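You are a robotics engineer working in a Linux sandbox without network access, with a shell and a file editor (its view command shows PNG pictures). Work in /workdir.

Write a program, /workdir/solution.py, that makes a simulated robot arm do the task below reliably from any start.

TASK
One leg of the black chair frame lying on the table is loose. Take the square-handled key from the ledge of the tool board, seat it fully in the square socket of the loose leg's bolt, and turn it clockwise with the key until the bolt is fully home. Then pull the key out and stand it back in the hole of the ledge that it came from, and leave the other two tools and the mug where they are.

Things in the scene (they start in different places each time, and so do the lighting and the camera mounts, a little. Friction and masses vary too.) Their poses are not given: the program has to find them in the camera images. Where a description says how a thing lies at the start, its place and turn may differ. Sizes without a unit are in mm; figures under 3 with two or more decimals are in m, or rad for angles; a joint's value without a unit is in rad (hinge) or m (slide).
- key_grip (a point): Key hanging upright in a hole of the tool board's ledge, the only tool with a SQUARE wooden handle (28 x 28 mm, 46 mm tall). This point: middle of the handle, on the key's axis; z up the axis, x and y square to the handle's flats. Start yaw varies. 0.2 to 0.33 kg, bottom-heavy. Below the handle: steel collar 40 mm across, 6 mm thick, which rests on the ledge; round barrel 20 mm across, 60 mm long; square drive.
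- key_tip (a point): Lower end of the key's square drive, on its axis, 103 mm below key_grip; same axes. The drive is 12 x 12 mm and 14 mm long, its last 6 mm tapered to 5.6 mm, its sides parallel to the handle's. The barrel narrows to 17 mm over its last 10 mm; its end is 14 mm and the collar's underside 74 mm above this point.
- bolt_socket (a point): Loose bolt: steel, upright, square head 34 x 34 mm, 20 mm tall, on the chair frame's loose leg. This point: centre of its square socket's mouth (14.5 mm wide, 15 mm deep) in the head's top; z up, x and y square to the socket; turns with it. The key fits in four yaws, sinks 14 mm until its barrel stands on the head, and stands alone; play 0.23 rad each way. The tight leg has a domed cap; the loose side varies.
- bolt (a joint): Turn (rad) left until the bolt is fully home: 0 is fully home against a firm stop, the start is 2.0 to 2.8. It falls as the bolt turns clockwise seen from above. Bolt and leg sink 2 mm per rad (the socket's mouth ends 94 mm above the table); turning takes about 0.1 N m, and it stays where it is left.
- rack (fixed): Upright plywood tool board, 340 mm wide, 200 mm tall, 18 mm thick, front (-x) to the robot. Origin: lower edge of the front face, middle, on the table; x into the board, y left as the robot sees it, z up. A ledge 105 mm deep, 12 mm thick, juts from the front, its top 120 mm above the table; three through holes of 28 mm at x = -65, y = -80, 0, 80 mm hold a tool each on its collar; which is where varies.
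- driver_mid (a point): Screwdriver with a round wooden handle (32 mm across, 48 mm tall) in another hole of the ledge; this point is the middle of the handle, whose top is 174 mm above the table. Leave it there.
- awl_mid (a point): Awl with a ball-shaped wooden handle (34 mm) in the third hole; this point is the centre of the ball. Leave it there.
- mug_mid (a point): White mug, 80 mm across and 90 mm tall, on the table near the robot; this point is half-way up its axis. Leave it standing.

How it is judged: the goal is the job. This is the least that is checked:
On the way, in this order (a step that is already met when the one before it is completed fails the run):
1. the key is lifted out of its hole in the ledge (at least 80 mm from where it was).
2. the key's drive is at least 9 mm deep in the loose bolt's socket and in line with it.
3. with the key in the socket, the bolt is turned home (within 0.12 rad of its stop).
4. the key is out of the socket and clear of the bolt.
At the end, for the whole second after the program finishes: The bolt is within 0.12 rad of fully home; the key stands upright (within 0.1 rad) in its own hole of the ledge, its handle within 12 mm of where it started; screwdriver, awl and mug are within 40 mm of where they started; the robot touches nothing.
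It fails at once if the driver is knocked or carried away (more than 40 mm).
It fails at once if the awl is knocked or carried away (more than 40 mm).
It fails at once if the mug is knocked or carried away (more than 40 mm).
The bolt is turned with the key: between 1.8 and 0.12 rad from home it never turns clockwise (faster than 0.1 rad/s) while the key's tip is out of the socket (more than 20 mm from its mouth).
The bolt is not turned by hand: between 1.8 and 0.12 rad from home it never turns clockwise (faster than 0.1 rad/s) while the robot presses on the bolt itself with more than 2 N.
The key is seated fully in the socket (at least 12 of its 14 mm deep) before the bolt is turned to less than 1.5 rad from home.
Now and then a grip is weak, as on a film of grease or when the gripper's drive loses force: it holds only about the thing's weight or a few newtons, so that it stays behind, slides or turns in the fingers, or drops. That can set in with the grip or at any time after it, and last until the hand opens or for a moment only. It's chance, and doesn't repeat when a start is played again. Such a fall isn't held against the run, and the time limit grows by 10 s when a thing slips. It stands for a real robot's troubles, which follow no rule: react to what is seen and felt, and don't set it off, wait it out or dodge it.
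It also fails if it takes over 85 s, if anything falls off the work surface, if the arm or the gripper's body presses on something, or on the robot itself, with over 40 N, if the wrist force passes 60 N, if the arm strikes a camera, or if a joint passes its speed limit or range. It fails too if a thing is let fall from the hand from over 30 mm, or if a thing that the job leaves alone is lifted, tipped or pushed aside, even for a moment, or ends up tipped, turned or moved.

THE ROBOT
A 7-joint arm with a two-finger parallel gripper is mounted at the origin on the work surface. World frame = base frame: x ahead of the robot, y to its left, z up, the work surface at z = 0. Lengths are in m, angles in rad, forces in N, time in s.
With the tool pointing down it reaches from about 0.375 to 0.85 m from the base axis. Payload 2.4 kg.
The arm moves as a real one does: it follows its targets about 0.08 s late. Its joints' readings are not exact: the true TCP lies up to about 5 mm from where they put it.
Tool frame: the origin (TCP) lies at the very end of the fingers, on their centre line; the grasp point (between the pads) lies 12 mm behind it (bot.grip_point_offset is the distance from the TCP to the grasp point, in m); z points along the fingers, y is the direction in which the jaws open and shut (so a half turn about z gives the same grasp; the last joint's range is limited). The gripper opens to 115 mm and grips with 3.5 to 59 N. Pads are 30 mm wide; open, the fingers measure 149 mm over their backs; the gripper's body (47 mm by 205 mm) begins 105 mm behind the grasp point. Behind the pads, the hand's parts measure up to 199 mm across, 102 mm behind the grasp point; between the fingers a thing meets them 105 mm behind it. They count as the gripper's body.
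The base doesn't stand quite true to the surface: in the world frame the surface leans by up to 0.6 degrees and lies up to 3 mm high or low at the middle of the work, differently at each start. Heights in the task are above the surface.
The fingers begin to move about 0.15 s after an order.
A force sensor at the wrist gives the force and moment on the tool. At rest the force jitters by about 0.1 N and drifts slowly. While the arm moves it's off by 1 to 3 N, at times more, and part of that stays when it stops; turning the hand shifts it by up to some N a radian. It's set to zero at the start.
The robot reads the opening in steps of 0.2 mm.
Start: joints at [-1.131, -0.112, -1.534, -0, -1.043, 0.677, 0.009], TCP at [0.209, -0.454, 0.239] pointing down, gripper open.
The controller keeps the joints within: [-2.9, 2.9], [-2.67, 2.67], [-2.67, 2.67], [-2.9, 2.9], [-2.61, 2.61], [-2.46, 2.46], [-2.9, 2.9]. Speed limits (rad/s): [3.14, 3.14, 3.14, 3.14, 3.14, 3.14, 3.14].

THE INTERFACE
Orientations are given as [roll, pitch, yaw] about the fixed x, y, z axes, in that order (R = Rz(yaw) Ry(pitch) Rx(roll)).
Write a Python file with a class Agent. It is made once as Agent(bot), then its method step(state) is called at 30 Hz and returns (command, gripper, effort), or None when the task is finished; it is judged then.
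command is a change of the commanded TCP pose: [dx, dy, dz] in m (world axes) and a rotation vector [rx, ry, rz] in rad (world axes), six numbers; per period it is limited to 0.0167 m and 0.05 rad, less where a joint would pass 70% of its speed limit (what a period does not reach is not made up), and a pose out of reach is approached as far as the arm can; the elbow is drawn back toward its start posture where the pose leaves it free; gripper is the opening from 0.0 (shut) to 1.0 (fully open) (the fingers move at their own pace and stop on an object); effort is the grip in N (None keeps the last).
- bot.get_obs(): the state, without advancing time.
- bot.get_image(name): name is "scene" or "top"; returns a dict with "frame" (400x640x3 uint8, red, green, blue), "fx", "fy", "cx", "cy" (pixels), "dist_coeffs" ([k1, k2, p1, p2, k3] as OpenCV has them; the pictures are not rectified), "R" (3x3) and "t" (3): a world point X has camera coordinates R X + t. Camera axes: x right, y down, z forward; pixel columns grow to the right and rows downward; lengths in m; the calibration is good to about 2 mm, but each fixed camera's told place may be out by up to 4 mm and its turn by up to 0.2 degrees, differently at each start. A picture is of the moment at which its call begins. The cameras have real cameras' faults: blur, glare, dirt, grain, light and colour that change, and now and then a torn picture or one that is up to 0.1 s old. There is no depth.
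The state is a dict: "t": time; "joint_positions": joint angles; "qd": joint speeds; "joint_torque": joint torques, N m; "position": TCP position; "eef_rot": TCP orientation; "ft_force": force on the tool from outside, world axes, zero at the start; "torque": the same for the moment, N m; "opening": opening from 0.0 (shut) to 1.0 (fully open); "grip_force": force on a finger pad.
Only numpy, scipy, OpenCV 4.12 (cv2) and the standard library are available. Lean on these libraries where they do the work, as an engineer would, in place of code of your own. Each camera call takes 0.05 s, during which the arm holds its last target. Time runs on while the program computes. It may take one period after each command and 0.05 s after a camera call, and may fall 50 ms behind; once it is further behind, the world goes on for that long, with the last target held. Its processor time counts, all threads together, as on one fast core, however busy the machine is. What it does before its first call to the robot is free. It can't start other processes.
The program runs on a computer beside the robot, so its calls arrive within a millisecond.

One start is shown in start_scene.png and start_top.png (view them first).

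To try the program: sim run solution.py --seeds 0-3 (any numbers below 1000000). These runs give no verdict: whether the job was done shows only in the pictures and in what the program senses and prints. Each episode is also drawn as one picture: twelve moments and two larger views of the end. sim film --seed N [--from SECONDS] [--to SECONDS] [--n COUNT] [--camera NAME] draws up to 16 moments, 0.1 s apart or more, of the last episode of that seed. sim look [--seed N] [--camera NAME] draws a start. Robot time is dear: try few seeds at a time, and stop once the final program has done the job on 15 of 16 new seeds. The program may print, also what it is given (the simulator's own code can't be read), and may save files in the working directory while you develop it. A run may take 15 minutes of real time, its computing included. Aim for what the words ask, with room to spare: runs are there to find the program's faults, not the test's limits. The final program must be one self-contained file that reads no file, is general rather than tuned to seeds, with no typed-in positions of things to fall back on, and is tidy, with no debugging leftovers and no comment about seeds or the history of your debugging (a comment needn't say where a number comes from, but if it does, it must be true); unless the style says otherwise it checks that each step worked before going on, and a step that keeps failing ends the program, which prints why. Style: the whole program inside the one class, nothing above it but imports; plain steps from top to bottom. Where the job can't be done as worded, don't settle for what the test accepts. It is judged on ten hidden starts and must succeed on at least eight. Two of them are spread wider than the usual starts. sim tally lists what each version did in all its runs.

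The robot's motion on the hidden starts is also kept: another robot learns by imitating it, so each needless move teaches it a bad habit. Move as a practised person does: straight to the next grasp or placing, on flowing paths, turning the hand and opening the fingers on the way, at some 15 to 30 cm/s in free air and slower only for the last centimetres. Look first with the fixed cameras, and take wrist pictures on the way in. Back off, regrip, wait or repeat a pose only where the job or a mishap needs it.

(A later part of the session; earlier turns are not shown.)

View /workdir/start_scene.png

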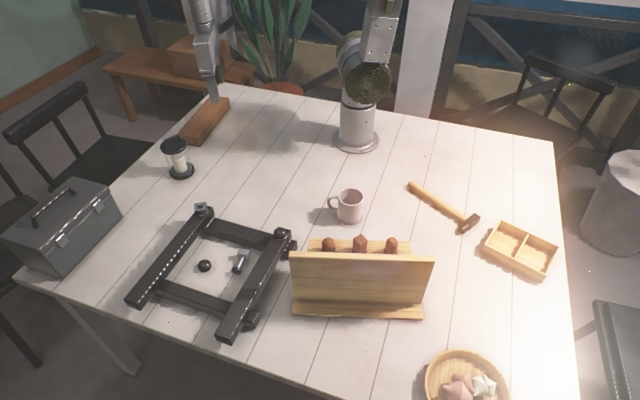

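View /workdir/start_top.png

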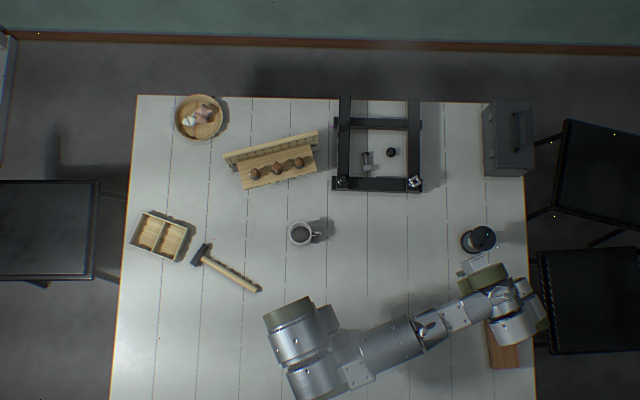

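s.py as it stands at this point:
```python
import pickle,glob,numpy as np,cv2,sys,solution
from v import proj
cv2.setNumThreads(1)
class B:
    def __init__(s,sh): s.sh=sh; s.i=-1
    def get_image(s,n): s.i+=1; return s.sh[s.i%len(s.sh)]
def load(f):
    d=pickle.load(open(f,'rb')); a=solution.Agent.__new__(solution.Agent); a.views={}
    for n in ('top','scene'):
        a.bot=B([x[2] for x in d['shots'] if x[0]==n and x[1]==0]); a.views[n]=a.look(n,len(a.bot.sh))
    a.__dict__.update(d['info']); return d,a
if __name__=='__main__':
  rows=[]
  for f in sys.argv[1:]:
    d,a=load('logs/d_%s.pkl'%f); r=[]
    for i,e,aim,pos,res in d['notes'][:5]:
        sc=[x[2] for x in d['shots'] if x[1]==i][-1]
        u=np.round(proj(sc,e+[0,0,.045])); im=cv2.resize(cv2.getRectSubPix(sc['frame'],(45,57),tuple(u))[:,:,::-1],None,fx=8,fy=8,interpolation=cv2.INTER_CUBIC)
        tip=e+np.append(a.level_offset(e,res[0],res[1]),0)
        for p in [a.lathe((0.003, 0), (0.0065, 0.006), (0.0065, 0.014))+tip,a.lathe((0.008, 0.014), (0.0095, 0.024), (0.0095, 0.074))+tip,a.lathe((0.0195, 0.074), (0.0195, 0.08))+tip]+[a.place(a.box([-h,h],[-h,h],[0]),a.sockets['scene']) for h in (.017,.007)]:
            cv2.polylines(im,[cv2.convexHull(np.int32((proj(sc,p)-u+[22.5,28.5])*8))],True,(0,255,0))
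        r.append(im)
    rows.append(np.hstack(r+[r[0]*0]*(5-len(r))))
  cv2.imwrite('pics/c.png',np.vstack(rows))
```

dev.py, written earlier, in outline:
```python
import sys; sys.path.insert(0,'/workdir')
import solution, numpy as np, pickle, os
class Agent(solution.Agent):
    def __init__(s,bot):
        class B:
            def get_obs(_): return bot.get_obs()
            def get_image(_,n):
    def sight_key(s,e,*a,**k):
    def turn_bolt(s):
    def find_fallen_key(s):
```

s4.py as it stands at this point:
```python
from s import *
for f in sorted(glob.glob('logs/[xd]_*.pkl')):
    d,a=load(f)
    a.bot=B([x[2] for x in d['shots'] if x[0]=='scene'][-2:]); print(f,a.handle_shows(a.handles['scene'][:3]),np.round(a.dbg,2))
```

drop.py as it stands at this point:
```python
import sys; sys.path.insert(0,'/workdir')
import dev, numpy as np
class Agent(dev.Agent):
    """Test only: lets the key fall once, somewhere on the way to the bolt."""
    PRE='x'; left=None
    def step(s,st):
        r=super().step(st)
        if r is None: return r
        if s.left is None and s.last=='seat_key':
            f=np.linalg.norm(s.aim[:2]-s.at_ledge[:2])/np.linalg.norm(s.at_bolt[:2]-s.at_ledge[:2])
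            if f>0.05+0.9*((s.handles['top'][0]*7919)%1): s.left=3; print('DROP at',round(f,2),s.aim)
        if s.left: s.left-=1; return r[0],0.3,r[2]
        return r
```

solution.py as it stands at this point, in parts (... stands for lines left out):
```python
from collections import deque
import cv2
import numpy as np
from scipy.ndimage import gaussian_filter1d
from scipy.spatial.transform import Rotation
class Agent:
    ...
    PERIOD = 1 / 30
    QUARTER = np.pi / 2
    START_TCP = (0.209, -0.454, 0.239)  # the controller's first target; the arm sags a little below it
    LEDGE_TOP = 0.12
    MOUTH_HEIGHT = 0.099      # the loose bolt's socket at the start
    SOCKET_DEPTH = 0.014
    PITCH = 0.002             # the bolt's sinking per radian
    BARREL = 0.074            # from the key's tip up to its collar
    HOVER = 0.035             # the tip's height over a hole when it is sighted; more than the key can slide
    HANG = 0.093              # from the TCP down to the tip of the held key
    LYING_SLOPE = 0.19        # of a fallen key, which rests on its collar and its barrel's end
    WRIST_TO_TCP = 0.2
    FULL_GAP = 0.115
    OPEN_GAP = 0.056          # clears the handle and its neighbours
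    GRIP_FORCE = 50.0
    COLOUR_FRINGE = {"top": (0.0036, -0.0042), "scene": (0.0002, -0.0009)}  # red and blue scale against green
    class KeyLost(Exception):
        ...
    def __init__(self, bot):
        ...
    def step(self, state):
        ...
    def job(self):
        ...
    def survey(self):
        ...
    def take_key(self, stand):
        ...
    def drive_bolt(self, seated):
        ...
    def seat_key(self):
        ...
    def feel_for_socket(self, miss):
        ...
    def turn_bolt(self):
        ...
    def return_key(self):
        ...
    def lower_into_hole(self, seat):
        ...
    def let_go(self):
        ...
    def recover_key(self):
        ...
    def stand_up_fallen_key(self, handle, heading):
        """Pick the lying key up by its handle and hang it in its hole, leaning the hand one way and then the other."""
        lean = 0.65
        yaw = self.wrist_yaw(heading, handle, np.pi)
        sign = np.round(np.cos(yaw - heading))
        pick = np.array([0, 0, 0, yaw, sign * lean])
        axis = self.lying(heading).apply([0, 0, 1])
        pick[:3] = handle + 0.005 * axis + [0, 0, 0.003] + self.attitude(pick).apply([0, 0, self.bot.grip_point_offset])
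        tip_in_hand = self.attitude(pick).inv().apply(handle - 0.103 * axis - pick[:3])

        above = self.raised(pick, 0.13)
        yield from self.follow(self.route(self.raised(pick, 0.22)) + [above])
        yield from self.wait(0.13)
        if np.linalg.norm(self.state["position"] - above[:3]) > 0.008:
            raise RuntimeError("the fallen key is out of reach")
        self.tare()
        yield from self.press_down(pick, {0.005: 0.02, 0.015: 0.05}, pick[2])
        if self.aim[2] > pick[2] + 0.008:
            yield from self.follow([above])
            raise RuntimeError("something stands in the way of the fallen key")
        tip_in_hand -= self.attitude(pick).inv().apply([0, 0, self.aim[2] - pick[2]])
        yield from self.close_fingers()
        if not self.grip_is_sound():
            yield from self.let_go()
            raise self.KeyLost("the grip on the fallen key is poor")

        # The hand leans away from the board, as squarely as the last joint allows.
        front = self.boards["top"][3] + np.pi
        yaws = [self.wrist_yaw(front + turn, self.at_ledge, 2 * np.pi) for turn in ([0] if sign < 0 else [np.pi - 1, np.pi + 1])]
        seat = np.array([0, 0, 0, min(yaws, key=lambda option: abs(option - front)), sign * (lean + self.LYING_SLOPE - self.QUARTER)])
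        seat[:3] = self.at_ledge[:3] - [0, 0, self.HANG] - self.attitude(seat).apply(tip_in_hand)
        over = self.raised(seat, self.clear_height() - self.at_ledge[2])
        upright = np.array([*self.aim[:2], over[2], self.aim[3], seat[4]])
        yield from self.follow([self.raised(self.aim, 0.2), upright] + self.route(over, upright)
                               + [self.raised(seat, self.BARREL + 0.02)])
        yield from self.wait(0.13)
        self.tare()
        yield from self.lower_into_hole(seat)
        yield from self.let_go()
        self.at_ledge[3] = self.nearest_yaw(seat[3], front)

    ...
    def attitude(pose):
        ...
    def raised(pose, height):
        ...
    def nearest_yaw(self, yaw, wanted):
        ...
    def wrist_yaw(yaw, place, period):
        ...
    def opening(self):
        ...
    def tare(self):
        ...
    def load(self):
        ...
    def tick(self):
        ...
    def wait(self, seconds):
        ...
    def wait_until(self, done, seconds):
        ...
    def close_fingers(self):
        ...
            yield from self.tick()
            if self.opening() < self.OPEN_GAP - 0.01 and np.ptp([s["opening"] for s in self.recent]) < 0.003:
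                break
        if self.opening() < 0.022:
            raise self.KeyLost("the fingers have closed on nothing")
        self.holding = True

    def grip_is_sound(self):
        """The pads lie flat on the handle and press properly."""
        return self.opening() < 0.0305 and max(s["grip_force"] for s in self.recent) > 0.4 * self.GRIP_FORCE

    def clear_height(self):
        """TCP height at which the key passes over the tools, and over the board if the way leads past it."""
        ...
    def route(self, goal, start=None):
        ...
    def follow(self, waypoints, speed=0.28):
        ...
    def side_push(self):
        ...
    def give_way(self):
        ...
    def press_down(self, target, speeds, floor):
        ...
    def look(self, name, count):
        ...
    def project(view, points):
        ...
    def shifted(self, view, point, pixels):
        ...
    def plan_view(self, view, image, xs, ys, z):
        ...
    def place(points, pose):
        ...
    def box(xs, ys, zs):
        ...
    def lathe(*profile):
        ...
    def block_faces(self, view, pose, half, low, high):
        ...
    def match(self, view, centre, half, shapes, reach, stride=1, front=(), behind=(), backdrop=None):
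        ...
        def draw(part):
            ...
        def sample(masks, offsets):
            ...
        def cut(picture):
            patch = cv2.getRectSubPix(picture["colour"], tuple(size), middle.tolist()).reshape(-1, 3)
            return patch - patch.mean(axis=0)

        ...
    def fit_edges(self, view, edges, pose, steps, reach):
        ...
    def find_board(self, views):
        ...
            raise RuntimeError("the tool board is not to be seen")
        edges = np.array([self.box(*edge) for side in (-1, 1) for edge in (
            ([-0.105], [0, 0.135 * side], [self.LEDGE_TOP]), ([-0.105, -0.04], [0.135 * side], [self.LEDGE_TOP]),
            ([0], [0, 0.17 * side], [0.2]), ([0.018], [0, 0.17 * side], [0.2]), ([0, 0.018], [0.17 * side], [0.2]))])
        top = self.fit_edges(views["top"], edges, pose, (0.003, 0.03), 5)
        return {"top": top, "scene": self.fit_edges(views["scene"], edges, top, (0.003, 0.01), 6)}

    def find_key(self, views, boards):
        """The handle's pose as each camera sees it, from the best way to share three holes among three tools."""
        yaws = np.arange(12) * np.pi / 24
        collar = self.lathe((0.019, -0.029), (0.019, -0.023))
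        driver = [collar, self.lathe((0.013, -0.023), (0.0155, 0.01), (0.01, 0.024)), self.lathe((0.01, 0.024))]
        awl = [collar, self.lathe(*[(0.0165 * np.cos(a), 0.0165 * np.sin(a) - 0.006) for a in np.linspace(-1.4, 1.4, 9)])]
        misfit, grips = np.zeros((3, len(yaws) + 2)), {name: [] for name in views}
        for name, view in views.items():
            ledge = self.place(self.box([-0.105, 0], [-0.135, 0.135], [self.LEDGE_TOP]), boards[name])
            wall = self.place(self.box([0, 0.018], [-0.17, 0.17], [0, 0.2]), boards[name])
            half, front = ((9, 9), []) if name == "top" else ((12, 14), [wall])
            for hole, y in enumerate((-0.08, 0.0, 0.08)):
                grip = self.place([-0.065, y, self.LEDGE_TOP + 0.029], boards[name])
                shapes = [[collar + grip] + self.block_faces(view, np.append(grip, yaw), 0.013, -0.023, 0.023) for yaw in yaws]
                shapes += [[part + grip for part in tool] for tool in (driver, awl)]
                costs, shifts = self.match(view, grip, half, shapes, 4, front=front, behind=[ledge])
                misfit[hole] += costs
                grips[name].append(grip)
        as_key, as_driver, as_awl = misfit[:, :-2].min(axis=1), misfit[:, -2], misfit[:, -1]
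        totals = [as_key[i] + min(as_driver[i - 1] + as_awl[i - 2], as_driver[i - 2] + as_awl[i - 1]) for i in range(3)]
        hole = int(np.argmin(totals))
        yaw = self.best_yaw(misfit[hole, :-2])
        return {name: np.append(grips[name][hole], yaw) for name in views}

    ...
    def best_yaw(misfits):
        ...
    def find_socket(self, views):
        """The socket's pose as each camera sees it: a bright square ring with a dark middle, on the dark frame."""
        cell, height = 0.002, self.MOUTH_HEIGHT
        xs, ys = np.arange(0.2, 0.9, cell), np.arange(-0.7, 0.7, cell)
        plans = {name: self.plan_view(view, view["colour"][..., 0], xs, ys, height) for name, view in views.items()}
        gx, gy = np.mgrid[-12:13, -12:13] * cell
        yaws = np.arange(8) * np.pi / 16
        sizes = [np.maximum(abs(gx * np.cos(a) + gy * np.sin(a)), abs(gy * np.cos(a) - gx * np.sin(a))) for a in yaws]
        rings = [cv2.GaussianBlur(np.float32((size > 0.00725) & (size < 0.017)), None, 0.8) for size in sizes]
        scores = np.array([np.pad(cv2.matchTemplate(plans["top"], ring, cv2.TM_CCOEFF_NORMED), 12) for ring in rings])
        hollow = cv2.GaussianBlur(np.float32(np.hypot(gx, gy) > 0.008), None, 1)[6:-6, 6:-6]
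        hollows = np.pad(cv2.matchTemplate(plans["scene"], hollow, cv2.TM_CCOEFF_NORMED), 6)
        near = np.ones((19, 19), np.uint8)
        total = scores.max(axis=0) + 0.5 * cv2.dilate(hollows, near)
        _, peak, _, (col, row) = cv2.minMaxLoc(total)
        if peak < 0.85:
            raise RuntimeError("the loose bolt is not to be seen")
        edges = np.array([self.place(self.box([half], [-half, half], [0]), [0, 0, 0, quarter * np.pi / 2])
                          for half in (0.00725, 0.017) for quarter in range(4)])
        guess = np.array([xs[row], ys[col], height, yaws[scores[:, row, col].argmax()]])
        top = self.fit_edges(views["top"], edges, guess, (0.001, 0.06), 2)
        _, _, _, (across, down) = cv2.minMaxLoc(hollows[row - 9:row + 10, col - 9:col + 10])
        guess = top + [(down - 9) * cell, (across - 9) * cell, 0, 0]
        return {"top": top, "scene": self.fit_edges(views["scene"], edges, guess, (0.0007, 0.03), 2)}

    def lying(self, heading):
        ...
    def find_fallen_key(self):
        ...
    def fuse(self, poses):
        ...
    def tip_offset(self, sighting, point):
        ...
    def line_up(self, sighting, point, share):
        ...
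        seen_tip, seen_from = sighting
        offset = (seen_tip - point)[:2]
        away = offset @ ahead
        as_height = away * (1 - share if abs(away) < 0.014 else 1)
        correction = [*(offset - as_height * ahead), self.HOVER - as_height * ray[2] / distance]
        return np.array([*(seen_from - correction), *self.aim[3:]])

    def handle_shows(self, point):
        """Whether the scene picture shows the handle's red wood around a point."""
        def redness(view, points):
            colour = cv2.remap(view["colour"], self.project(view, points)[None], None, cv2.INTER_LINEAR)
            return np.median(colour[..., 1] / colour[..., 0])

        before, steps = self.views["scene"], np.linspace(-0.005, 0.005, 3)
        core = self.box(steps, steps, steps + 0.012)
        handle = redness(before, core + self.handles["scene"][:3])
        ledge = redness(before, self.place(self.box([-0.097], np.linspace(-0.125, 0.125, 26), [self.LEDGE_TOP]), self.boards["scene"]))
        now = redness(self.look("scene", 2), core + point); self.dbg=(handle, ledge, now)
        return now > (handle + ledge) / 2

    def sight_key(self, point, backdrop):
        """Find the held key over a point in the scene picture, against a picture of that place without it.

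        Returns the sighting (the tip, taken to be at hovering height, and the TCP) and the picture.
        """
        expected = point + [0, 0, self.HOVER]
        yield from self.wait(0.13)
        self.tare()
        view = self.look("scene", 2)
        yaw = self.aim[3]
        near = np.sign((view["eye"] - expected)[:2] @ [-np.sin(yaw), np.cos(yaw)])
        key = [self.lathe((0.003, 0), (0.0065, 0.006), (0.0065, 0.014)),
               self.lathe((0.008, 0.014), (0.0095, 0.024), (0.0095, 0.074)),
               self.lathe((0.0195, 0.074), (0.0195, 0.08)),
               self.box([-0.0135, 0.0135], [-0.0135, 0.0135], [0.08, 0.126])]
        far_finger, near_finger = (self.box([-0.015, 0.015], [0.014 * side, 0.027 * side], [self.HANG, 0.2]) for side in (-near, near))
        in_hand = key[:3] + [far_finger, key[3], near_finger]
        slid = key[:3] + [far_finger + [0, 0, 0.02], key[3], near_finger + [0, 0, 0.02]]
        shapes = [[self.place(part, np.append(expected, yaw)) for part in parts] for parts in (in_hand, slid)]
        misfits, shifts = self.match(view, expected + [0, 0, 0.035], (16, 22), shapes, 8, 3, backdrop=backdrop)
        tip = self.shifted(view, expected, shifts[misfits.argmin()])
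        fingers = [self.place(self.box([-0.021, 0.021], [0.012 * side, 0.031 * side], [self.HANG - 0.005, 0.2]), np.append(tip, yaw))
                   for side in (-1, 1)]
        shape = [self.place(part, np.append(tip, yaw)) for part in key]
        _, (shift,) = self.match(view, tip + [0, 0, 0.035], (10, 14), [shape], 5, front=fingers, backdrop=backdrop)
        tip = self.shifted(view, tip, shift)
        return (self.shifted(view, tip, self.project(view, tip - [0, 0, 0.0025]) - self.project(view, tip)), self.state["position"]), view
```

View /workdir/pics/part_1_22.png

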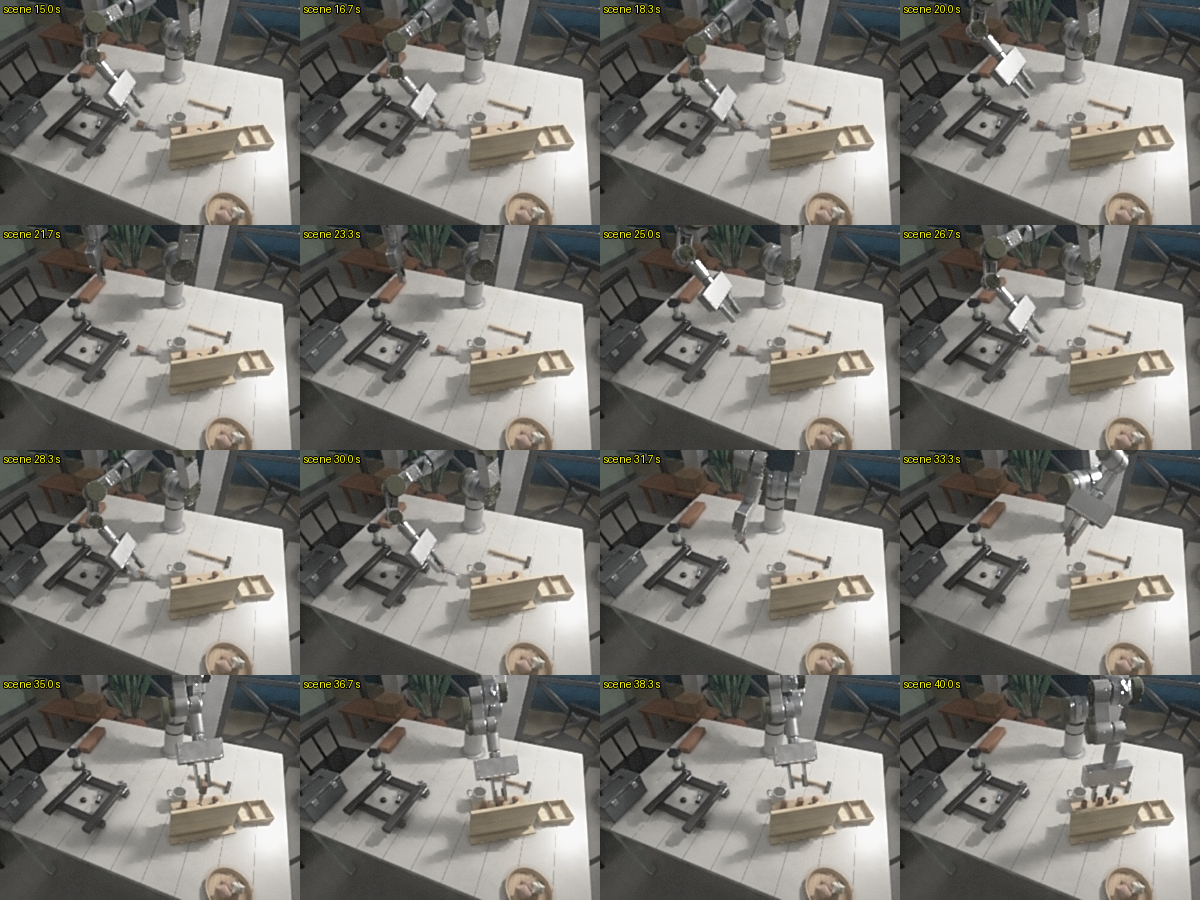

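```bash
cd /workdir; python3 - <<'E'
s=open('solution.py').read()
def R(a,b):
    global s
    assert a in s,a
    s=s.replace(a,b)
def S(a,b,new):
    global s
    i=s.index(a); j=s.index(b,i) if b else len(s); s=s[:i]+new+s[j:]
S("    def handle_shows","    def sight_key",'''    def handle_shows(self, point):
        """Whether the key's handle stands at a point in the scene picture: a red block explains the patch well."""
        view = self.look("scene", 2)
        ledge, wall = self.board_parts(self.boards["scene"])
        view["colour"] = view["colour"][..., [1, 1, 1]] / view["colour"][..., :1]
        blocks = [self.block_faces(view, np.append(point, yaw), 0.013, -0.023, 0.023) for yaw in np.arange(4) * np.pi / 8]
        nothing = [self.lathe((0.0001, -0.023)) + point]
        misfits, _ = self.match(view, point, (10, 12), blocks + [nothing], 3, 2, front=[wall], behind=[ledge])
        self.dbg = misfits[-1] - misfits[:-1].min()
        return misfits[-1] - misfits[:-1].min() > 2

''')
S("            ledge = self.place(self.box([-0.105, 0]","            half, front =",'''            ledge, wall = self.board_parts(boards[name])
''')
R("    def find_key(",'''    def board_parts(self, board):
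        """The corners of the ledge's top and of the upright board."""
        return (self.place(self.box([-0.105, 0], [-0.135, 0.135], [self.LEDGE_TOP]), board),
                self.place(self.box([0, 0.018], [-0.17, 0.17], [0, 0.2]), board))

    def find_key(''')
R("def grip_is_sound(self):","def grip_is_sound(self, widest=0.0305):"); R("self.opening() < 0.0305 and","self.opening() < widest and")
R("""        if not self.grip_is_sound():
            yield from self.let_go()""","""        if not self.grip_is_sound(widest=0.035):
            yield from self.let_go()""")
open('solution.py','w').write(s)
E
cat > s4.py <<'E'
from s import *
for f in sorted(glob.glob('logs/[xd]_*.pkl')):
    d,a=load(f); sc=[x[2] for x in d['shots'] if x[0]=='scene']; o=[]
    for i in [0]+list(range(3,len(sc)-1,2)):
        a.bot=B(sc[i:i+2]); a.handle_shows(a.handles['scene'][:3]); o.append(a.dbg)
    a.bot=B(sc[:2]);a.handle_shows(a.sockets['scene'][:3]+[0,0,.087])
    print(f,np.round(o,1),'empty socket',round(a.dbg,1))
E
python3 s4.py
```

```text
logs/d_47_28.pkl [ 7.6 -0.3  3.4] empty socket 0.0
logs/d_48_22.pkl [ 7.5 -0.2  0.4] empty socket 0.2
logs/d_50_44.pkl [5.  0.7 1.6] empty socket 2.7
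logs/d_52_27.pkl [7.3 1.1 1.  1. ] empty socket 2.4
logs/d_54_29.pkl [ 7.7 -0.5  0.4] empty socket 0.0
logs/d_54_32.pkl [ 6.2  0.4 -0.2  0.5] empty socket 1.4
logs/d_56_11.pkl [ 5.3 -0.   0.2  3.5] empty socket 0.4
logs/d_56_21.pkl [ 7.7 -0.3  2.8] empty socket 0.7
logs/d_60_23.pkl [5.4 0.  0.8] empty socket 0.4
logs/d_65_14.pkl [ 7.2 -0.6  0.9] empty socket 0.4
logs/d_65_17.pkl [ 3.7 -0.3  2.7] empty socket 0.4
logs/x_45_31.pkl [6.9 0.1] empty socket 0.7
logs/x_45_34.pkl [7.7 0.4 0.4 1.2 6.4] empty socket 0.1
logs/x_47_21.pkl [ 8.2 -0.5] empty socket 0.4
logs/x_47_39.pkl [ 5.1 -0.   0. ] empty socket 0.2
logs/x_53_29.pkl [8.9 0.9 0.9 0.7 1.4 9.1] empty socket 0.1
logs/x_55_26.pkl [5.7 0.7 0.7 0.7 0.7 0.7] empty socket 0.1
logs/x_61_17.pkl [ 7.7 -0.2 -0.1] empty socket 0.3
logs/x_65_26.pkl [7.7 0.2] empty socket 0.0
```

```bash
cd /workdir; python3 - <<'E'
s=open('solution.py').read()
def R(a,b):
    global s
    assert a in s,a
    s=s.replace(a,b)
R('''        view["colour"] = view["colour"][..., [1, 1, 1]] / view["colour"][..., :1]''','''        view["colour"] = view["colour"][..., 1] / view["colour"][..., 0]''')
R("        self.dbg = misfits[-1] - misfits[:-1].min()\n",""); R("misfits[:-1].min() > 2","misfits[:-1].min() > 0.7")
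R("middle.tolist()).reshape(-1, 3)","middle.tolist()).reshape(size.prod(), -1)")
R('''        tip = self.shifted(view, tip, shift)
        return (self.shifted(view, tip, self.project(view, tip - [0, 0, 0.0025]) - self.project(view, tip)), self.state["position"]), view
''','''        shortfall = self.project(view, tip - [0, 0, 0.0025]) - self.project(view, tip)  # the thin tip shows short
        return (self.shifted(view, tip, shift + shortfall), self.state["position"]), view
''')
R("costs, shifts = self.match(view, grip, half, shapes, 4, front=front, behind=[ledge])\n                misfit[hole] += costs","misfit[hole] += self.match(view, grip, half, shapes, 4, front=front, behind=[ledge])[0]")
open('solution.py','w').write(s)
E
sed -n 1,400p solution.py
```

```text
from collections import deque

import cv2
import numpy as np
from scipy.ndimage import gaussian_filter1d
from scipy.spatial.transform import Rotation


class Agent:
    """Takes the square key from the tool board, drives the chair's loose bolt home and puts the key back.

    The steps are generators that yield once per control period after setting `aim`, the hand's
    target (x, y, z, yaw, tilt about the jaw axis), and `gap`, the fingers' opening.
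    """

    PERIOD = 1 / 30
    QUARTER = np.pi / 2
    START_TCP = (0.209, -0.454, 0.239)  # the controller's first target; the arm sags a little below it
    LEDGE_TOP = 0.12
    MOUTH_HEIGHT = 0.099      # the loose bolt's socket at the start
    SOCKET_DEPTH = 0.014
    PITCH = 0.002             # the bolt's sinking per radian
    BARREL = 0.074            # from the key's tip up to its collar
    HOVER = 0.035             # the tip's height over a hole when it is sighted; more than the key can slide
    HANG = 0.093              # from the TCP down to the tip of the held key
    LYING_SLOPE = 0.19        # of a fallen key, which rests on its collar and its barrel's end
    WRIST_TO_TCP = 0.2
    FULL_GAP = 0.115
    OPEN_GAP = 0.056          # clears the handle and its neighbours
    GRIP_FORCE = 50.0
    COLOUR_FRINGE = {"top": (0.0036, -0.0042), "scene": (0.0002, -0.0009)}  # red and blue scale against green

    class KeyLost(Exception):
        """The fingers no longer hold the key."""

    def __init__(self, bot):
        self.bot = bot
        self.gap = self.FULL_GAP
        self.holding, self.missed_at = False, None
        self.recent = deque(maxlen=4)
        self.start = np.array([*self.START_TCP, bot.get_obs()["eef_rot"][2] % (2 * np.pi), 0.0])
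        self.aim, self.sent = self.start.copy(), self.start.copy()
        self.steps = self.job()

    def step(self, state):
        self.state = state
        self.recent.append(state)
        try:
            next(self.steps)
        except StopIteration:
            return None
        except RuntimeError as reason:
            print("Giving up:", reason)
            return None
        move = self.aim[:3] - self.sent[:3]
        turn = (self.attitude(self.aim) * self.attitude(self.sent).inv()).as_rotvec()
        self.sent = self.aim.copy()
        return np.concatenate([move, turn]), self.gap / self.FULL_GAP, self.GRIP_FORCE

    # ------------------------------------------------------------------ the job

    def job(self):
        self.survey()
        stand, bolt_home = self.at_ledge, False
        for _ in range(6):
            try:
                if stand is None:
                    stand = yield from self.recover_key()
                if not (bolt_home and stand is self.at_ledge):
                    yield from self.take_key(stand)
                    if not bolt_home:
                        yield from self.drive_bolt(seated=stand is self.at_bolt)
                        bolt_home = True
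                    yield from self.return_key()
                if self.handle_shows(self.handles["scene"][:3]):
                    return
                raise self.KeyLost("the key is not standing in its hole")
            except self.KeyLost as mishap:
                print("Mishap:", mishap)
                stand = None
        raise RuntimeError("the key keeps getting away")

    def survey(self):
        """Find the board, the key and the socket, and plan the hand's poses at both ends."""
        self.views = {name: self.look(name, 3) for name in ("top", "scene")}
        self.boards = self.find_board(self.views)
        self.handles = self.find_key(self.views, self.boards)
        self.sockets = self.find_socket(self.views)

        handle, socket = self.fuse(self.handles), self.fuse(self.sockets)
        grasp_yaw = self.nearest_yaw(handle[3], self.boards["top"][3] + np.pi)
        self.at_ledge = np.array([*handle[:2], handle[2] - 0.103 + self.HANG, grasp_yaw, 0.0])
        # Start the turn with the last joint wound back far enough to finish in one sweep.
        wound = np.arctan2(socket[1], socket[0]) + np.pi + np.array([1.35, 1.8])
        self.start_yaw = self.nearest_yaw(socket[3], np.clip(grasp_yaw, *wound))
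        self.at_bolt = np.array([*socket[:2], socket[2] - self.SOCKET_DEPTH + self.HANG, self.start_yaw, 0.0])
        self.turned = 0.0
        self.backdrop = self.views["scene"]

    def take_key(self, stand):
        """Come down over the upright key's handle and grip it."""
        for _ in range(3):
            self.holding, self.gap = False, self.OPEN_GAP
            if np.linalg.norm(self.aim[:2] - stand[:2]) > 0.03:
                route = self.route(self.raised(stand, 0.09))
            else:
                yield from self.wait_until(lambda: self.opening() > self.OPEN_GAP - 0.006, 1.5)
                route = [self.raised(stand, self.aim[2] - stand[2])]
            yield from self.follow(route + [stand])
            self.missed_at = stand
            yield from self.close_fingers()
            self.missed_at = None
            if self.grip_is_sound():
                stand[:2] = self.aim[:2]
                return
            if self.opening() > 0.033 and stand is self.at_ledge:  # caught across its corners
                stand[3] = self.nearest_yaw(stand[3] + 0.6, stand[3])
        raise RuntimeError("the key's handle cannot be gripped firmly")

    def drive_bolt(self, seated):
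        for _ in range(3):
            if not seated:
                yield from self.seat_key()
            if (yield from self.turn_bolt()):
                return
            print("Mishap: the key turns without taking the bolt along")
            seated = False
        raise RuntimeError("the key does not engage the bolt")

    def seat_key(self):
        """Carry the key to the bolt, line it up in the scene picture and lower it into the socket."""
        mouth = self.sockets["scene"][:3] - [0, 0, self.PITCH * self.turned]
        self.at_bolt[3] = self.nearest_yaw(self.at_bolt[3], self.start_yaw)
        if np.linalg.norm(self.aim[:2] - self.at_bolt[:2]) > 0.05:
            top = self.raised(self.aim, self.clear_height() - self.aim[2])
            route = [top] + self.route(self.raised(self.at_bolt, 0.09), top)
        else:
            route = [self.raised(self.aim, 0.045)]
        yield from self.follow(route + [self.raised(self.at_bolt, self.SOCKET_DEPTH + self.HOVER)])
        sighting, picture = yield from self.sight_key(mouth, self.views["scene"])
        self.backdrop = picture
        if not (yield from self.press_down(self.line_up(sighting, mouth, 0.35), {0.004: 0.022, 0.02: 0.1}, self.at_bolt[2] - 0.025)):
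            raise RuntimeError("the key passes by the bolt")

        # A seated tip lies 14 mm under the mouth; one that is seen higher or to the side stands on the head.
        miss = self.tip_offset(sighting, mouth)
        seated = self.tip_offset((mouth - [0, 0, self.SOCKET_DEPTH], self.state["position"]), mouth)
        if miss @ seated < 0.65 * seated @ seated and np.linalg.norm(miss - seated) > 0.006:
            yield from self.feel_for_socket(miss)
        self.at_bolt[:2] = self.aim[:2]
        if abs(self.aim[2] - self.at_bolt[2]) > 0.01:
            print("Mishap: the key has slid in the fingers")
            yield from self.take_key(self.at_bolt)
        self.at_bolt[2] = self.aim[2]

    def feel_for_socket(self, miss):
        """Slide the tip over the bolt's head to where the socket should be, and on in a spiral, until it is in."""
        print("Mishap: the key stands beside the socket")
        angles = np.arange(0, 4 * np.pi, 0.1)
        spiral = np.column_stack([np.cos(angles), np.sin(angles)]) * 0.0009 * angles[:, None]
        path = self.aim[:2] + np.vstack([[0, 0], spiral - miss])
        along = np.append(0, np.cumsum(np.linalg.norm(np.diff(path, axis=0), axis=1)))
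        level = self.aim[2]
        for distance in np.arange(0, along[-1], 0.015 * self.PERIOD):
            self.aim[:2] = [np.interp(distance, along, column) for column in path.T]
            push = self.load()[0][2]
            self.aim[2] -= (0.012 if push < 1.5 else 0.0006 * (4 - push)) * self.PERIOD
            yield from self.tick()
            if self.aim[2] < level - 0.003 or np.linalg.norm(self.side_push()) > 6:
                self.aim[:2] = self.state["position"][:2]
                if (yield from self.press_down(self.aim.copy(), {0.0: 0.022}, level - 0.03)):
                    return
                break
        raise RuntimeError("the key does not find the socket")

    def turn_bolt(self):
        """Turn clockwise, following the bolt down, until the stop is felt. False if the bolt is never felt."""
        rate, swept, regrips, moments = 0.0, 0.0, 0, []
        while True:
            force, moment = self.load()
            moments.append(moment[2])
            drag = np.median(moments)
            if self.turned > 1.8 and min(moments[-2:]) > np.clip(drag + 0.1, 0.19, 0.26):
                break
            if swept > 0.9 and np.percentile(moments, 80) < 0.035:
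                self.turned -= swept
                self.at_bolt += [0, 0, self.PITCH * swept, swept, 0]
                return False
            wrist = self.state["joint_positions"][6]
            if not self.grip_is_sound() or self.aim[2] < self.at_bolt[2] - 0.005 or wrist > 2.7:
                regrips += 1
                if regrips > 4:
                    raise RuntimeError("the bolt's stop is never reached")
                print("Mishap: the key needs a fresh grip")
                twist = max(0.0, self.opening() / 0.028 - 1)
                self.at_bolt[3] += 0.1 + twist + (self.QUARTER if wrist > 2.7 else 0)
                yield from self.take_key(self.at_bolt)
                rate = 0.0
            rate += np.clip((1.3 if self.turned < 1.9 else 0.8) - rate, -0.05, 0.15)
            angle = rate * self.PERIOD
            self.turned, swept = self.turned + angle, swept + angle
            self.aim[2] -= self.PITCH * angle + 0.0005 * np.clip(5 - force[2], -10, 5) * self.PERIOD
            self.aim[3] -= angle
            self.give_way()
            self.at_bolt[:] = [*self.aim[:2], self.at_bolt[2] - self.PITCH * angle, *self.aim[3:]]
            yield from self.tick()
        for _ in range(8):  # ease off within the play, so that the key comes out freely
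            self.aim[3] += 0.028
            self.give_way()
            self.at_bolt[[0, 1, 3]] = self.aim[[0, 1, 3]]
            yield from self.tick()
        return True

    def return_key(self):
        """Carry the key back, lower it into its hole, let go and withdraw."""
        hole = self.handles["scene"][:3] - [0, 0, 0.029]
        top = self.raised(self.aim, 0.08)
        route = self.route(self.raised(self.at_ledge, self.clear_height() - self.at_ledge[2]), top)
        yield from self.follow([top] + route + [self.raised(self.at_ledge, self.BARREL + self.HOVER)])
        sighting, _ = yield from self.sight_key(hole, self.backdrop)
        yield from self.lower_into_hole(self.raised(self.line_up(sighting, hole, 0.0), -self.BARREL))
        yield from self.let_go()

    def lower_into_hole(self, seat):
        """Lower the key until its collar rests on the ledge, trying round about if the barrel catches."""
        speeds = {0.004: 0.022, 0.024: 0.12, 0.045: 0.12, 0.054: 0.05, 0.08: 0.05, 0.094: 0.12}  # slow where it may touch
        for shift in np.array([[0, 0], [1, 0], [-1, 0], [0, 1], [0, -1]]) * 0.007:
            target = seat + [*shift, 0, 0, 0]
            if not (yield from self.press_down(target, speeds, min(seat[2], self.at_ledge[2]) - 0.022)):
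                break
            if self.aim[2] < seat[2] + 0.035:
                return
            print("Mishap: the key catches on the ledge")
            yield from self.follow([self.raised(seat, self.BARREL + 0.018)])
        raise RuntimeError("the key does not go into its hole")

    def let_go(self):
        """Open the fingers and draw them back off the handle."""
        self.holding, self.gap = False, self.OPEN_GAP - 0.006
        yield from self.wait_until(lambda: self.opening() > 0.04, 1.5)
        yield from self.follow([self.aim - np.append(self.attitude(self.aim).apply([0, 0, 0.07]), [0, 0])])

    def recover_key(self):
        """Find the key after losing it; returns the place where it stands ready to be gripped."""
        self.holding, self.gap = False, self.OPEN_GAP
        in_socket = self.sockets["scene"][:3] + [0, 0, 0.087]
        for stand, handle in ((self.at_ledge, self.handles["scene"][:3]), (self.at_bolt, in_socket)):
            if np.linalg.norm(self.aim[:2] - stand[:2]) < 0.05:
                yield from self.wait_until(lambda: self.opening() > 0.04, 1.5)
                yield from self.follow([self.raised(self.aim, max(0.0, stand[2] + 0.07 - self.aim[2]))])
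                if self.handle_shows(handle) and self.missed_at is not stand:
                    return stand
        clear = self.raised(self.aim, max(0.0, self.start[2] - self.aim[2]))
        yield from self.follow([clear] + self.route(self.start, clear))  # out of the top camera's way
        if not self.handle_shows(self.handles["scene"][:3]):
            yield from self.stand_up_fallen_key(*self.find_fallen_key())
        return self.at_ledge

    def stand_up_fallen_key(self, handle, heading):
        """Pick the lying key up by its handle and hang it in its hole, leaning the hand one way and then the other."""
        lean = 0.65
        yaw = self.wrist_yaw(heading, handle, np.pi)
        sign = np.round(np.cos(yaw - heading))
        pick = np.array([0, 0, 0, yaw, sign * lean])
        axis = self.lying(heading).apply([0, 0, 1])
        pick[:3] = handle + 0.005 * axis + [0, 0, 0.003] + self.attitude(pick).apply([0, 0, self.bot.grip_point_offset])
        tip_in_hand = self.attitude(pick).inv().apply(handle - 0.103 * axis - pick[:3])

        above = self.raised(pick, 0.13)
        yield from self.follow(self.route(self.raised(pick, 0.22)) + [above])
        yield from self.wait(0.13)
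        if np.linalg.norm(self.state["position"] - above[:3]) > 0.008:
            raise RuntimeError("the fallen key is out of reach")
        self.tare()
        yield from self.press_down(pick, {0.005: 0.02, 0.015: 0.05}, pick[2])
        if self.aim[2] > pick[2] + 0.008:
            yield from self.follow([above])
            raise RuntimeError("something stands in the way of the fallen key")
        tip_in_hand -= self.attitude(pick).inv().apply([0, 0, self.aim[2] - pick[2]])
        yield from self.close_fingers()
        if not self.grip_is_sound(widest=0.035):
            yield from self.let_go()
            raise self.KeyLost("the grip on the fallen key is poor")

        # The hand leans away from the board, as squarely as the last joint allows.
        front = self.boards["top"][3] + np.pi
        yaws = [self.wrist_yaw(front + turn, self.at_ledge, 2 * np.pi) for turn in ([0] if sign < 0 else [np.pi - 1, np.pi + 1])]
        seat = np.array([0, 0, 0, min(yaws, key=lambda option: abs(option - front)), sign * (lean + self.LYING_SLOPE - self.QUARTER)])
        seat[:3] = self.at_ledge[:3] - [0, 0, self.HANG] - self.attitude(seat).apply(tip_in_hand)
        over = self.raised(seat, self.clear_height() - self.at_ledge[2])
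        upright = np.array([*self.aim[:2], over[2], self.aim[3], seat[4]])
        yield from self.follow([self.raised(self.aim, 0.2), upright] + self.route(over, upright)
                               + [self.raised(seat, self.BARREL + 0.02)])
        yield from self.wait(0.13)
        self.tare()
        yield from self.lower_into_hole(seat)
        yield from self.let_go()
        self.at_ledge[3] = self.nearest_yaw(seat[3], front)

    # ------------------------------------------------------------------ moving and feeling

    @staticmethod
    def attitude(pose):
        return Rotation.from_euler("xyz", [np.pi, pose[4], pose[3]])

    @staticmethod
    def raised(pose, height):
        return pose + np.array([0, 0, height, 0, 0])

    def nearest_yaw(self, yaw, wanted):
        return yaw + self.QUARTER * np.round((wanted - yaw) / self.QUARTER)

    @staticmethod
    def wrist_yaw(yaw, place, period):
        """The yaw, give or take whole periods, that leaves the last joint nearest its middle at a place."""
        middle = np.arctan2(place[1], place[0]) + np.pi
        return yaw + period * np.round((middle - yaw) / period)

    def opening(self):
        return self.state["opening"] * self.FULL_GAP

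    def tare(self):
        self.zero = [np.mean([s[name] for s in self.recent], axis=0) for name in ("ft_force", "torque")]

    def load(self):
        return self.state["ft_force"] - self.zero[0], self.state["torque"] - self.zero[1]

    def tick(self):
        yield
        if self.holding and self.opening() < 0.02:
            raise self.KeyLost("the key has slipped from the fingers")

    def wait(self, seconds):
        for _ in range(round(seconds / self.PERIOD)):
            yield from self.tick()

    def wait_until(self, done, seconds):
        for _ in range(round(seconds / self.PERIOD)):
            if done():
                return
            yield from self.tick()

    def close_fingers(self):
        """Grip, giving way sideways so as not to force the key against its seat."""
        self.gap = 0.0
        yield from self.wait(0.15)
        self.tare()
        for _ in range(45):
            self.give_way()
            yield from self.tick()
            if self.opening() < self.OPEN_GAP - 0.01 and np.ptp([s["opening"] for s in self.recent]) < 0.003:
                break
        if self.opening() < 0.022:
            raise self.KeyLost("the fingers have closed on nothing")
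        self.holding = True

    def grip_is_sound(self, widest=0.0305):
        """The pads lie flat on the handle and press properly."""
        return self.opening() < widest and max(s["grip_force"] for s in self.recent) > 0.4 * self.GRIP_FORCE

    def clear_height(self):
        """TCP height at which the key passes over the tools, and over the board if the way leads past it."""
        board = self.boards["top"]
        behind = (self.at_bolt[:2] - board[:2]) @ [np.cos(board[3]), np.sin(board[3])] > -0.04
        return self.HANG + (0.245 if behind else 0.215)

    def route(self, goal, start=None):
        """Waypoints straight to a goal, bowed outward where they would come too near the base."""
        points = np.linspace(self.aim if start is None else start, goal, 12)
        radius = np.linalg.norm(points[:, :2], axis=1)
        bow = max(0.0, min(0.41, radius[0], radius[-1]) - radius.min()) * np.sin(np.linspace(0, np.pi, 12))
        points[:, :2] *= (1 + bow / radius)[:, None]
        return list(points[1:])

    def follow(self, waypoints, speed=0.28):
        """Pass along the waypoints in one movement with rounded corners."""
        weights, acceleration = np.array([1, 1, 1, 0.2, 0.3]), 0.6
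        corners = np.array([self.aim, *waypoints])
        marks = np.append(0, np.cumsum(np.linalg.norm(np.diff(corners, axis=0) * weights, axis=1)))
        if marks[-1] < 1e-4:
            return
        even = np.linspace(0, marks[-1], max(20, int(marks[-1] / 0.002)))
        path = np.array([np.interp(even, marks, column) for column in corners.T]).T
        path = np.pad(path, ((40, 40), (0, 0)), "reflect", reflect_type="odd")
        path = gaussian_filter1d(path, 10, axis=0)[40:-40]
        lengths = np.linalg.norm(np.diff(path, axis=0) * weights, axis=1)
        along = np.append(0, np.cumsum(lengths))
        bend = np.linalg.norm(np.gradient(np.gradient(path * weights, along, axis=0), along, axis=0), axis=1)
        squared = np.minimum(speed ** 2, acceleration / (bend + 1e-6))
        squared[[0, -1]] = 0
        gain = 2 * acceleration * along
        squared = np.minimum.accumulate(squared - gain) + gain
        squared = np.minimum.accumulate((squared + gain)[::-1])[::-1] - gain
        speeds = np.sqrt(np.maximum(squared, 0))
        times = np.append(0, np.cumsum(2 * lengths / (speeds[1:] + speeds[:-1])))
        progress = np.interp(np.arange(-4 * self.PERIOD, times[-1] + 5 * self.PERIOD, self.PERIOD), times, along)
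        for distance in np.convolve(progress, np.ones(5) / 5, "valid"):
            self.aim = np.array([np.interp(distance, along, column) for column in path.T])
            yield from self.tick()
```

```bash
cd /workdir; python3 - <<'E'
s=open('solution.py').read()
def R(a,b):
    global s
    assert a in s,a
    s=s.replace(a,b)
def S(a,b,new):
    global s
    i=s.index(a); j=s.index(b,i) if b else len(s); s=s[:i]+new+s[j:]
S("    def survey","    def take_key",'''    def survey(self):
        """Find the board, the key and the socket before moving."""
        self.views = {name: self.look(name, 3) for name in ("top", "scene")}
        self.backdrop = self.views["scene"]
        self.boards = self.find_board(self.views)
        self.handles = self.find_key(self.views, self.boards)
        handle = self.fuse(self.handles)
        yaw = self.nearest_yaw(handle[3], self.boards["top"][3] + np.pi)  # jaws along the ledge
        self.at_ledge = np.array([*handle[:2], handle[2] - self.HANDLE_TO_TIP + self.HANG, yaw, 0.0])
        self.plan_for_bolt(self.views, least_score=1.12)

    def plan_for_bolt(self, views, least_score):
        """Set the hand's pose at the bolt, its last joint wound back far enough to finish in one sweep."""
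        sockets, score = self.find_socket(views)
        if score < least_score:
            return
        self.sockets, socket = sockets, self.fuse(sockets)
        wound = np.arctan2(socket[1], socket[0]) + np.pi + np.array([1.35, 1.8])
        self.start_yaw = self.nearest_yaw(socket[3], np.clip(self.at_ledge[3], *wound))
        self.at_bolt = np.array([*socket[:2], socket[2] - self.SOCKET_DEPTH + self.HANG, self.start_yaw, 0.0])

''')
R('''        self.holding, self.missed_at = False, None
''','''        self.holding = False
        self.missed_at = None    # the place where the fingers last closed on nothing
        self.at_bolt = None
        self.turned = 0.0
''')
R('''    def drive_bolt(self, seated):
        for''','''    def drive_bolt(self, seated):
        """Seat the key and turn the bolt home, seating it afresh if it turns idly."""
        if self.at_bolt is None:  # the parked arm may have hidden the bolt
            self.plan_for_bolt({name: self.look(name, 4) for name in self.views}, least_score=1.0)
        if self.at_bolt is None:
            yield from self.let_go()
            raise RuntimeError("the loose bolt is not to be seen")
        for''')
S("        if not (yield from self.press_down(self.line_up(sighting, mouth","\n        # A seated",'''        target = self.line_up(sighting, mouth, 0.35)
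        if not (yield from self.press_down(target, {0.004: 0.022, 0.02: 0.1}, self.at_bolt[2] - 0.025)):
            raise RuntimeError("the key passes by the bolt")
''')
R('''        sighting, picture = yield from self.sight_key(mouth, self.views["scene"])
        self.backdrop = picture
''','''        # This picture also shows the ledge without the key, for the way back.
        sighting, self.backdrop = yield from self.sight_key(mouth, self.views["scene"])
''')
S("        self.at_bolt[:2] = self.aim[:2]\n        if abs","    def feel_for",'''        if abs(self.aim[2] - self.at_bolt[2]) < 0.01:  # any more, and the key has slid in the fingers
            self.at_bolt[2] = self.aim[2]

''')
R('''            if not self.grip_is_sound() or self.aim[2] < self.at_bolt[2] - 0.005 or wrist > 2.7:
''','''            slid = abs(self.aim[2] - self.at_bolt[2]) > 0.005
            engaged = len(moments) > 3 and min(moments[-3:]) > 0.05
            if (slid and engaged) or not self.grip_is_sound() or wrist > 2.7:
''')
R("                rate = 0.0\n","                rate = 0.0\n                moments.append(0.0)\n")
S("        in_socket = self.sockets","        clear = self.raised",'''        stands = [(self.at_ledge, self.handles["scene"][:3])]
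        if self.at_bolt is not None:
            stands.append((self.at_bolt, self.sockets["scene"][:3] + [0, 0, self.HANDLE_TO_TIP - self.SOCKET_DEPTH]))
        for stand, handle in stands:
            if np.linalg.norm(self.aim[:2] - stand[:2]) < 0.05 and self.missed_at is not stand:
                yield from self.wait_until(lambda: self.opening() > 0.04, 1.5)
                yield from self.follow([self.raised(self.aim, max(0.0, stand[2] + 0.07 - self.aim[2]))])
                if self.handle_shows(handle):
                    return stand
''')
R("handle - 0.103 * axis","handle - self.HANDLE_TO_TIP * axis")
R("    BARREL =","    HANDLE_TO_TIP = 0.103\n    BARREL =")
R('''        yield from self.wait(0.13)
        if np.linalg.norm(self.state["position"] - above[:3]) > 0.008:
            raise RuntimeError("the fallen key is out of reach")
        self.tare()
''','''        yield from self.settle()
''')
R('''        yield from self.wait(0.13)
        self.tare()
''','''        yield from self.settle()
''')
R("    def close_fingers",'''    def settle(self):
        """Come to rest in free air, make up what the arm fell short by, and zero the wrist's readings."""
        for _ in range(3):
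            yield from self.wait(0.13)
            shortfall = self.aim[:3] - self.state["position"]
            if np.linalg.norm(shortfall) < 0.005:
                self.tare()
                return
            self.sent[:3] -= np.clip(shortfall, -0.009, 0.009)
            yield from self.wait(0.13)
        raise RuntimeError("the hand cannot reach the place")

    def close_fingers''')
R('''        if peak < 0.85:
            raise RuntimeError("the loose bolt is not to be seen")
''','')
R('''        return {"top": top, "scene": self.fit_edges(views["scene"], edges, guess, (0.0007, 0.03), 2)}''','''        return {"top": top, "scene": self.fit_edges(views["scene"], edges, guess, (0.0007, 0.03), 2)}, peak''')
R('''"""The socket's pose as each camera sees it: a bright square ring with a dark middle, on the dark frame."""''','''"""The socket's pose as each camera sees it, and how well it matches a bright square with a dark middle."""''')
R("                    if not bolt_home:\n                        yield from self.drive_bolt(seated=stand is self.at_bolt)","                    if not bolt_home:\n                        yield from self.drive_bolt(seated=stand is not self.at_ledge)")
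open('solution.py','w').write(s)
E
cat > inj.py <<'E'
import sys; sys.path.insert(0,'/workdir')
import dev, numpy as np, os
class Agent(dev.Agent):
    """Test only: injects one mishap."""
    PRE='i'; done=False; left=0; weak=False; MODE=None
    def line_up(s,g,p,sh):
        t=super().line_up(g,p,sh)
        if not s.done and ((s.MODE=='miss' and sh) or (s.MODE=='catch' and not sh)):
            s.done=True; t[:2]+=np.array([.008,.003])*(1 if sh else -1.3)
        return t
    def step(s,st):
        r=super().step(st)
        if r is None: return r
        m=s.MODE; tag=s.log[-1]['tag']; c,g,e=r
        if not s.done:
            if m=='stay' and s.last=='seat_key': s.done=True; s.left=14
            if m=='staysock' and s.last=='return_key': s.done=True; s.left=14
            if m=='weakturn' and s.turned>1.0: s.done=s.weak=True
            if m=='weakall' and s.last=='seat_key' and s.aim[2]>.28: s.done=s.weak=True
            if m=='slide' and s.last=='seat_key' and np.linalg.norm(s.aim[:2]-s.at_bolt[:2])<.15: s.done=True; s.left=1
            if m=='dropback' and s.last=='return_key' and np.linalg.norm(s.aim[:2]-s.at_ledge[:2])<.33: s.done=True; s.left=3
        if s.weak and g>0: s.weak=False
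        if s.weak: e=3.5
        if s.left: s.left-=1; g=.26 if m!='dropback' else .3
        return c,g,e
E
i=30; for m in stay staysock weakturn weakall slide miss catch dropback; do printf "import sys; sys.path.insert(0,'/workdir')\nimport inj\nclass Agent(inj.Agent): MODE='$m'\n" > i_$m.py; echo "== $m"; sim run i_$m.py --seeds $i | grep -v -e drawn -e '^1 run' -e printed; i=$((i+1)); done
```

```text
== stay
seed 30: ran (24.53 s, 0.5 s of it while the program computed)
  peaks (forces smoothed over 0.04 s; joint_speed as a share of its limit): {'wrist_N': 12.78, 'joint_speed': 0.41}
    0.0 take_key; 5.5 seat_key; Mishap: the key has slipped from the fingers
    6.3 recover_key; 6.8 take_key; 8.6 seat_key;   sight t=11.6 [-1.4 -0.4] [ 0.5004 -0.0525  0.227 ]
      seat resid(away,side) [-0.   0.5] moved [-0.6  0.7] z -0.9 seen [ 1.4 -0.2]
    13.3 turn_bolt; 16.2 return_key;   sight t=20.0 [-1.3  0.2] [0.5802 0.2635 0.2459]
    23.1 ; 
     logs/i_57_26.pkl turned 2.815000000000006 min grip 0.0 endz [np.float64(-0.0)]
== staysock
seed 31: ran (26.17 s, 0.5 s of it while the program computed)
  peaks (forces smoothed over 0.04 s; joint_speed as a share of its limit): {'wrist_N': 10.45, 'joint_speed': 0.41}
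    0.0 take_key; 5.6 seat_key;   sight t=9.5 [-1.2 -2.4] [ 0.4911 -0.3304  0.2286]
      seat resid(away,side) [ 0.8 -1. ] moved [ 1.3 -2. ] z -2.5 seen [2.4 1. ]
    11.3 turn_bolt; 14.0 return_key; Mishap: the key has slipped from the fingers
    14.7 recover_key; 15.3 take_key; 16.9 return_key;   sight t=21.4 [ 1.2 -4.4] [0.5806 0.2586 0.2505]
    24.8 ; 
     logs/i_58_25.pkl turned 2.655000000000005 min grip 49.94347393512726 endz [np.float64(-0.9)]
== weakturn
seed 32: ran (23.82 s, 0.49 s of it while the program computed)
  peaks (forces smoothed over 0.04 s; joint_speed as a share of its limit): {'wrist_N': 14.04, 'joint_speed': 0.43}
    0.0 take_key; 5.5 seat_key;   sight t=8.6 [-5.3  1.3] [ 0.4655 -0.0826  0.2295]
      seat resid(away,side) [1.7 0.2] moved [-1.4  3.7] z -1.1 seen [ 4.1 -3.5]
    10.2 turn_bolt; Mishap: the key needs a fresh grip
    15.3 return_key;   sight t=19.2 [-1.5  4.6] [0.5686 0.2523 0.2487]
    22.4 ; 
     logs/i_56_25.pkl turned 3.301666666666675 min grip 0.0 endz [np.float64(-1.3)]
== weakall
seed 33: ran (24.11 s, 0.47 s of it while the program computed)
  peaks (forces smoothed over 0.04 s; joint_speed as a share of its limit): {'wrist_N': 7.7, 'joint_speed': 0.42}
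    0.0 take_key; 5.4 seat_key;   sight t=9.2 [-1.7 -0.4] [ 0.5353 -0.3257  0.2268]
      seat resid(away,side) [2.6 0.7] moved [-0.5  1.5] z 1.4 seen [ 1.5 -0.8]
    Mishap: the key needs a fresh grip
    10.8 turn_bolt; 15.2 return_key;   sight t=19.4 [-0.5 -2.1] [0.626  0.2246 0.247 ]
    22.7 ; 
     logs/i_62_22.pkl turned 2.7883333333333393 min grip 0.0 endz [np.float64(-1.2)]
== slide
seed 34: ran (23.37 s, 0.47 s of it while the program computed)
  peaks (forces smoothed over 0.04 s; joint_speed as a share of its limit): {'wrist_N': 12.84, 'joint_speed': 0.43}
    0.0 take_key; 5.6 seat_key;   sight t=8.6 [17.  8.] [ 0.5082 -0.081   0.2274]
      seat resid(away,side) [-3.8  0.4] moved [ 0.4 -0.9] z 15.3 seen [-18.8   1.2]
    10.2 turn_bolt; Mishap: the key needs a fresh grip
    14.7 return_key;   sight t=18.6 [ 3.2 -0.2] [0.6269 0.2267 0.2454]
    22.0 ; 
     logs/i_62_22.pkl turned 2.7150000000000056 min grip 0.0 endz [np.float64(-0.4)]
== miss
seed 35: ran (27.17 s, 0.53 s of it while the program computed)
  peaks (forces smoothed over 0.04 s; joint_speed as a share of its limit): {'wrist_N': 16.06, 'joint_speed': 0.44}
    0.0 take_key; 5.6 seat_key;   sight t=8.8 [-1.9 -2.6] [ 0.5817 -0.0677  0.2269]
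      seat resid(away,side) [4.  1.8] moved [-9.6  0.5] z 11.8 seen [3.  1.3]
    9.8 turn_bolt; Mishap: the key turns without taking the bolt along
    10.7 seat_key;   sight t=12.4 [2.1 1.2] [ 0.5875 -0.0631  0.2282]
    Mishap: the key stands beside the socket
      seat resid(away,side) [ 1.8 -1.1] moved [ 7.3 -1.1] z -3.4 seen [-2.4 -0. ]
    15.8 turn_bolt; 18.6 return_key;   sight t=22.5 [ 0.9 -2.9] [0.5323 0.3063 0.248 ]
    25.8 ; 
     logs/i_53_30.pkl turned 2.7616666666666725 min grip 49.75149214267731 endz [np.float64(-0.1)]
== catch
seed 36: ran (25.01 s, 0.51 s of it while the program computed)
  peaks (forces smoothed over 0.04 s; joint_speed as a share of its limit): {'wrist_N': 15.45, 'joint_speed': 0.41}
    0.0 take_key; 5.1 seat_key;   sight t=8.7 [-3.6 -0.4] [ 0.4732 -0.4048  0.2271]
      seat resid(away,side) [-2.2 -0.8] moved [-5.   1.3] z -0.1 seen [ 2.9 -2.1]
    10.5 turn_bolt; 13.9 return_key;   sight t=18.3 [-5.2 -0.7] [0.515  0.1123 0.2471]
    Mishap: the key catches on the ledge
    Mishap: the key catches on the ledge
    Mishap: the key catches on the ledge
    Mishap: the key catches on the ledge
    Mishap: the key catches on the ledge
    Giving up: the key does not go into its hole
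    23.7 ; 
     logs/i_51_10.pkl turned 3.2150000000000087 min grip 49.96203660964966 endz [np.float64(87.5)]
== dropback
seed 37: ran (25.61 s, 0.56 s of it while the program computed)
  peaks (forces smoothed over 0.04 s; joint_speed as a share of its limit): {'wrist_N': 17.48, 'joint_speed': 0.41}
    0.0 take_key; 5.1 seat_key;   sight t=8.9 [-4.6 -3.4] [ 0.4428 -0.3621  0.2267]
    Mishap: the key stands beside the socket
      seat resid(away,side) [ 7.9 -0.1] moved [-0.9  0.3] z 2.6 seen [ 5.7 -0.4]
    11.0 turn_bolt; 13.7 return_key; Mishap: the key has slipped from the fingers
    16.0 recover_key; fallen (array([0.4883, 0.0502, 0.0238]), np.float64(1.5707963267948966))
    Giving up: something stands in the way of the fallen key
    24.3 ; 
     logs/i_53_18.pkl turned 2.655000000000005 min grip 49.10164260985531 endz []
```

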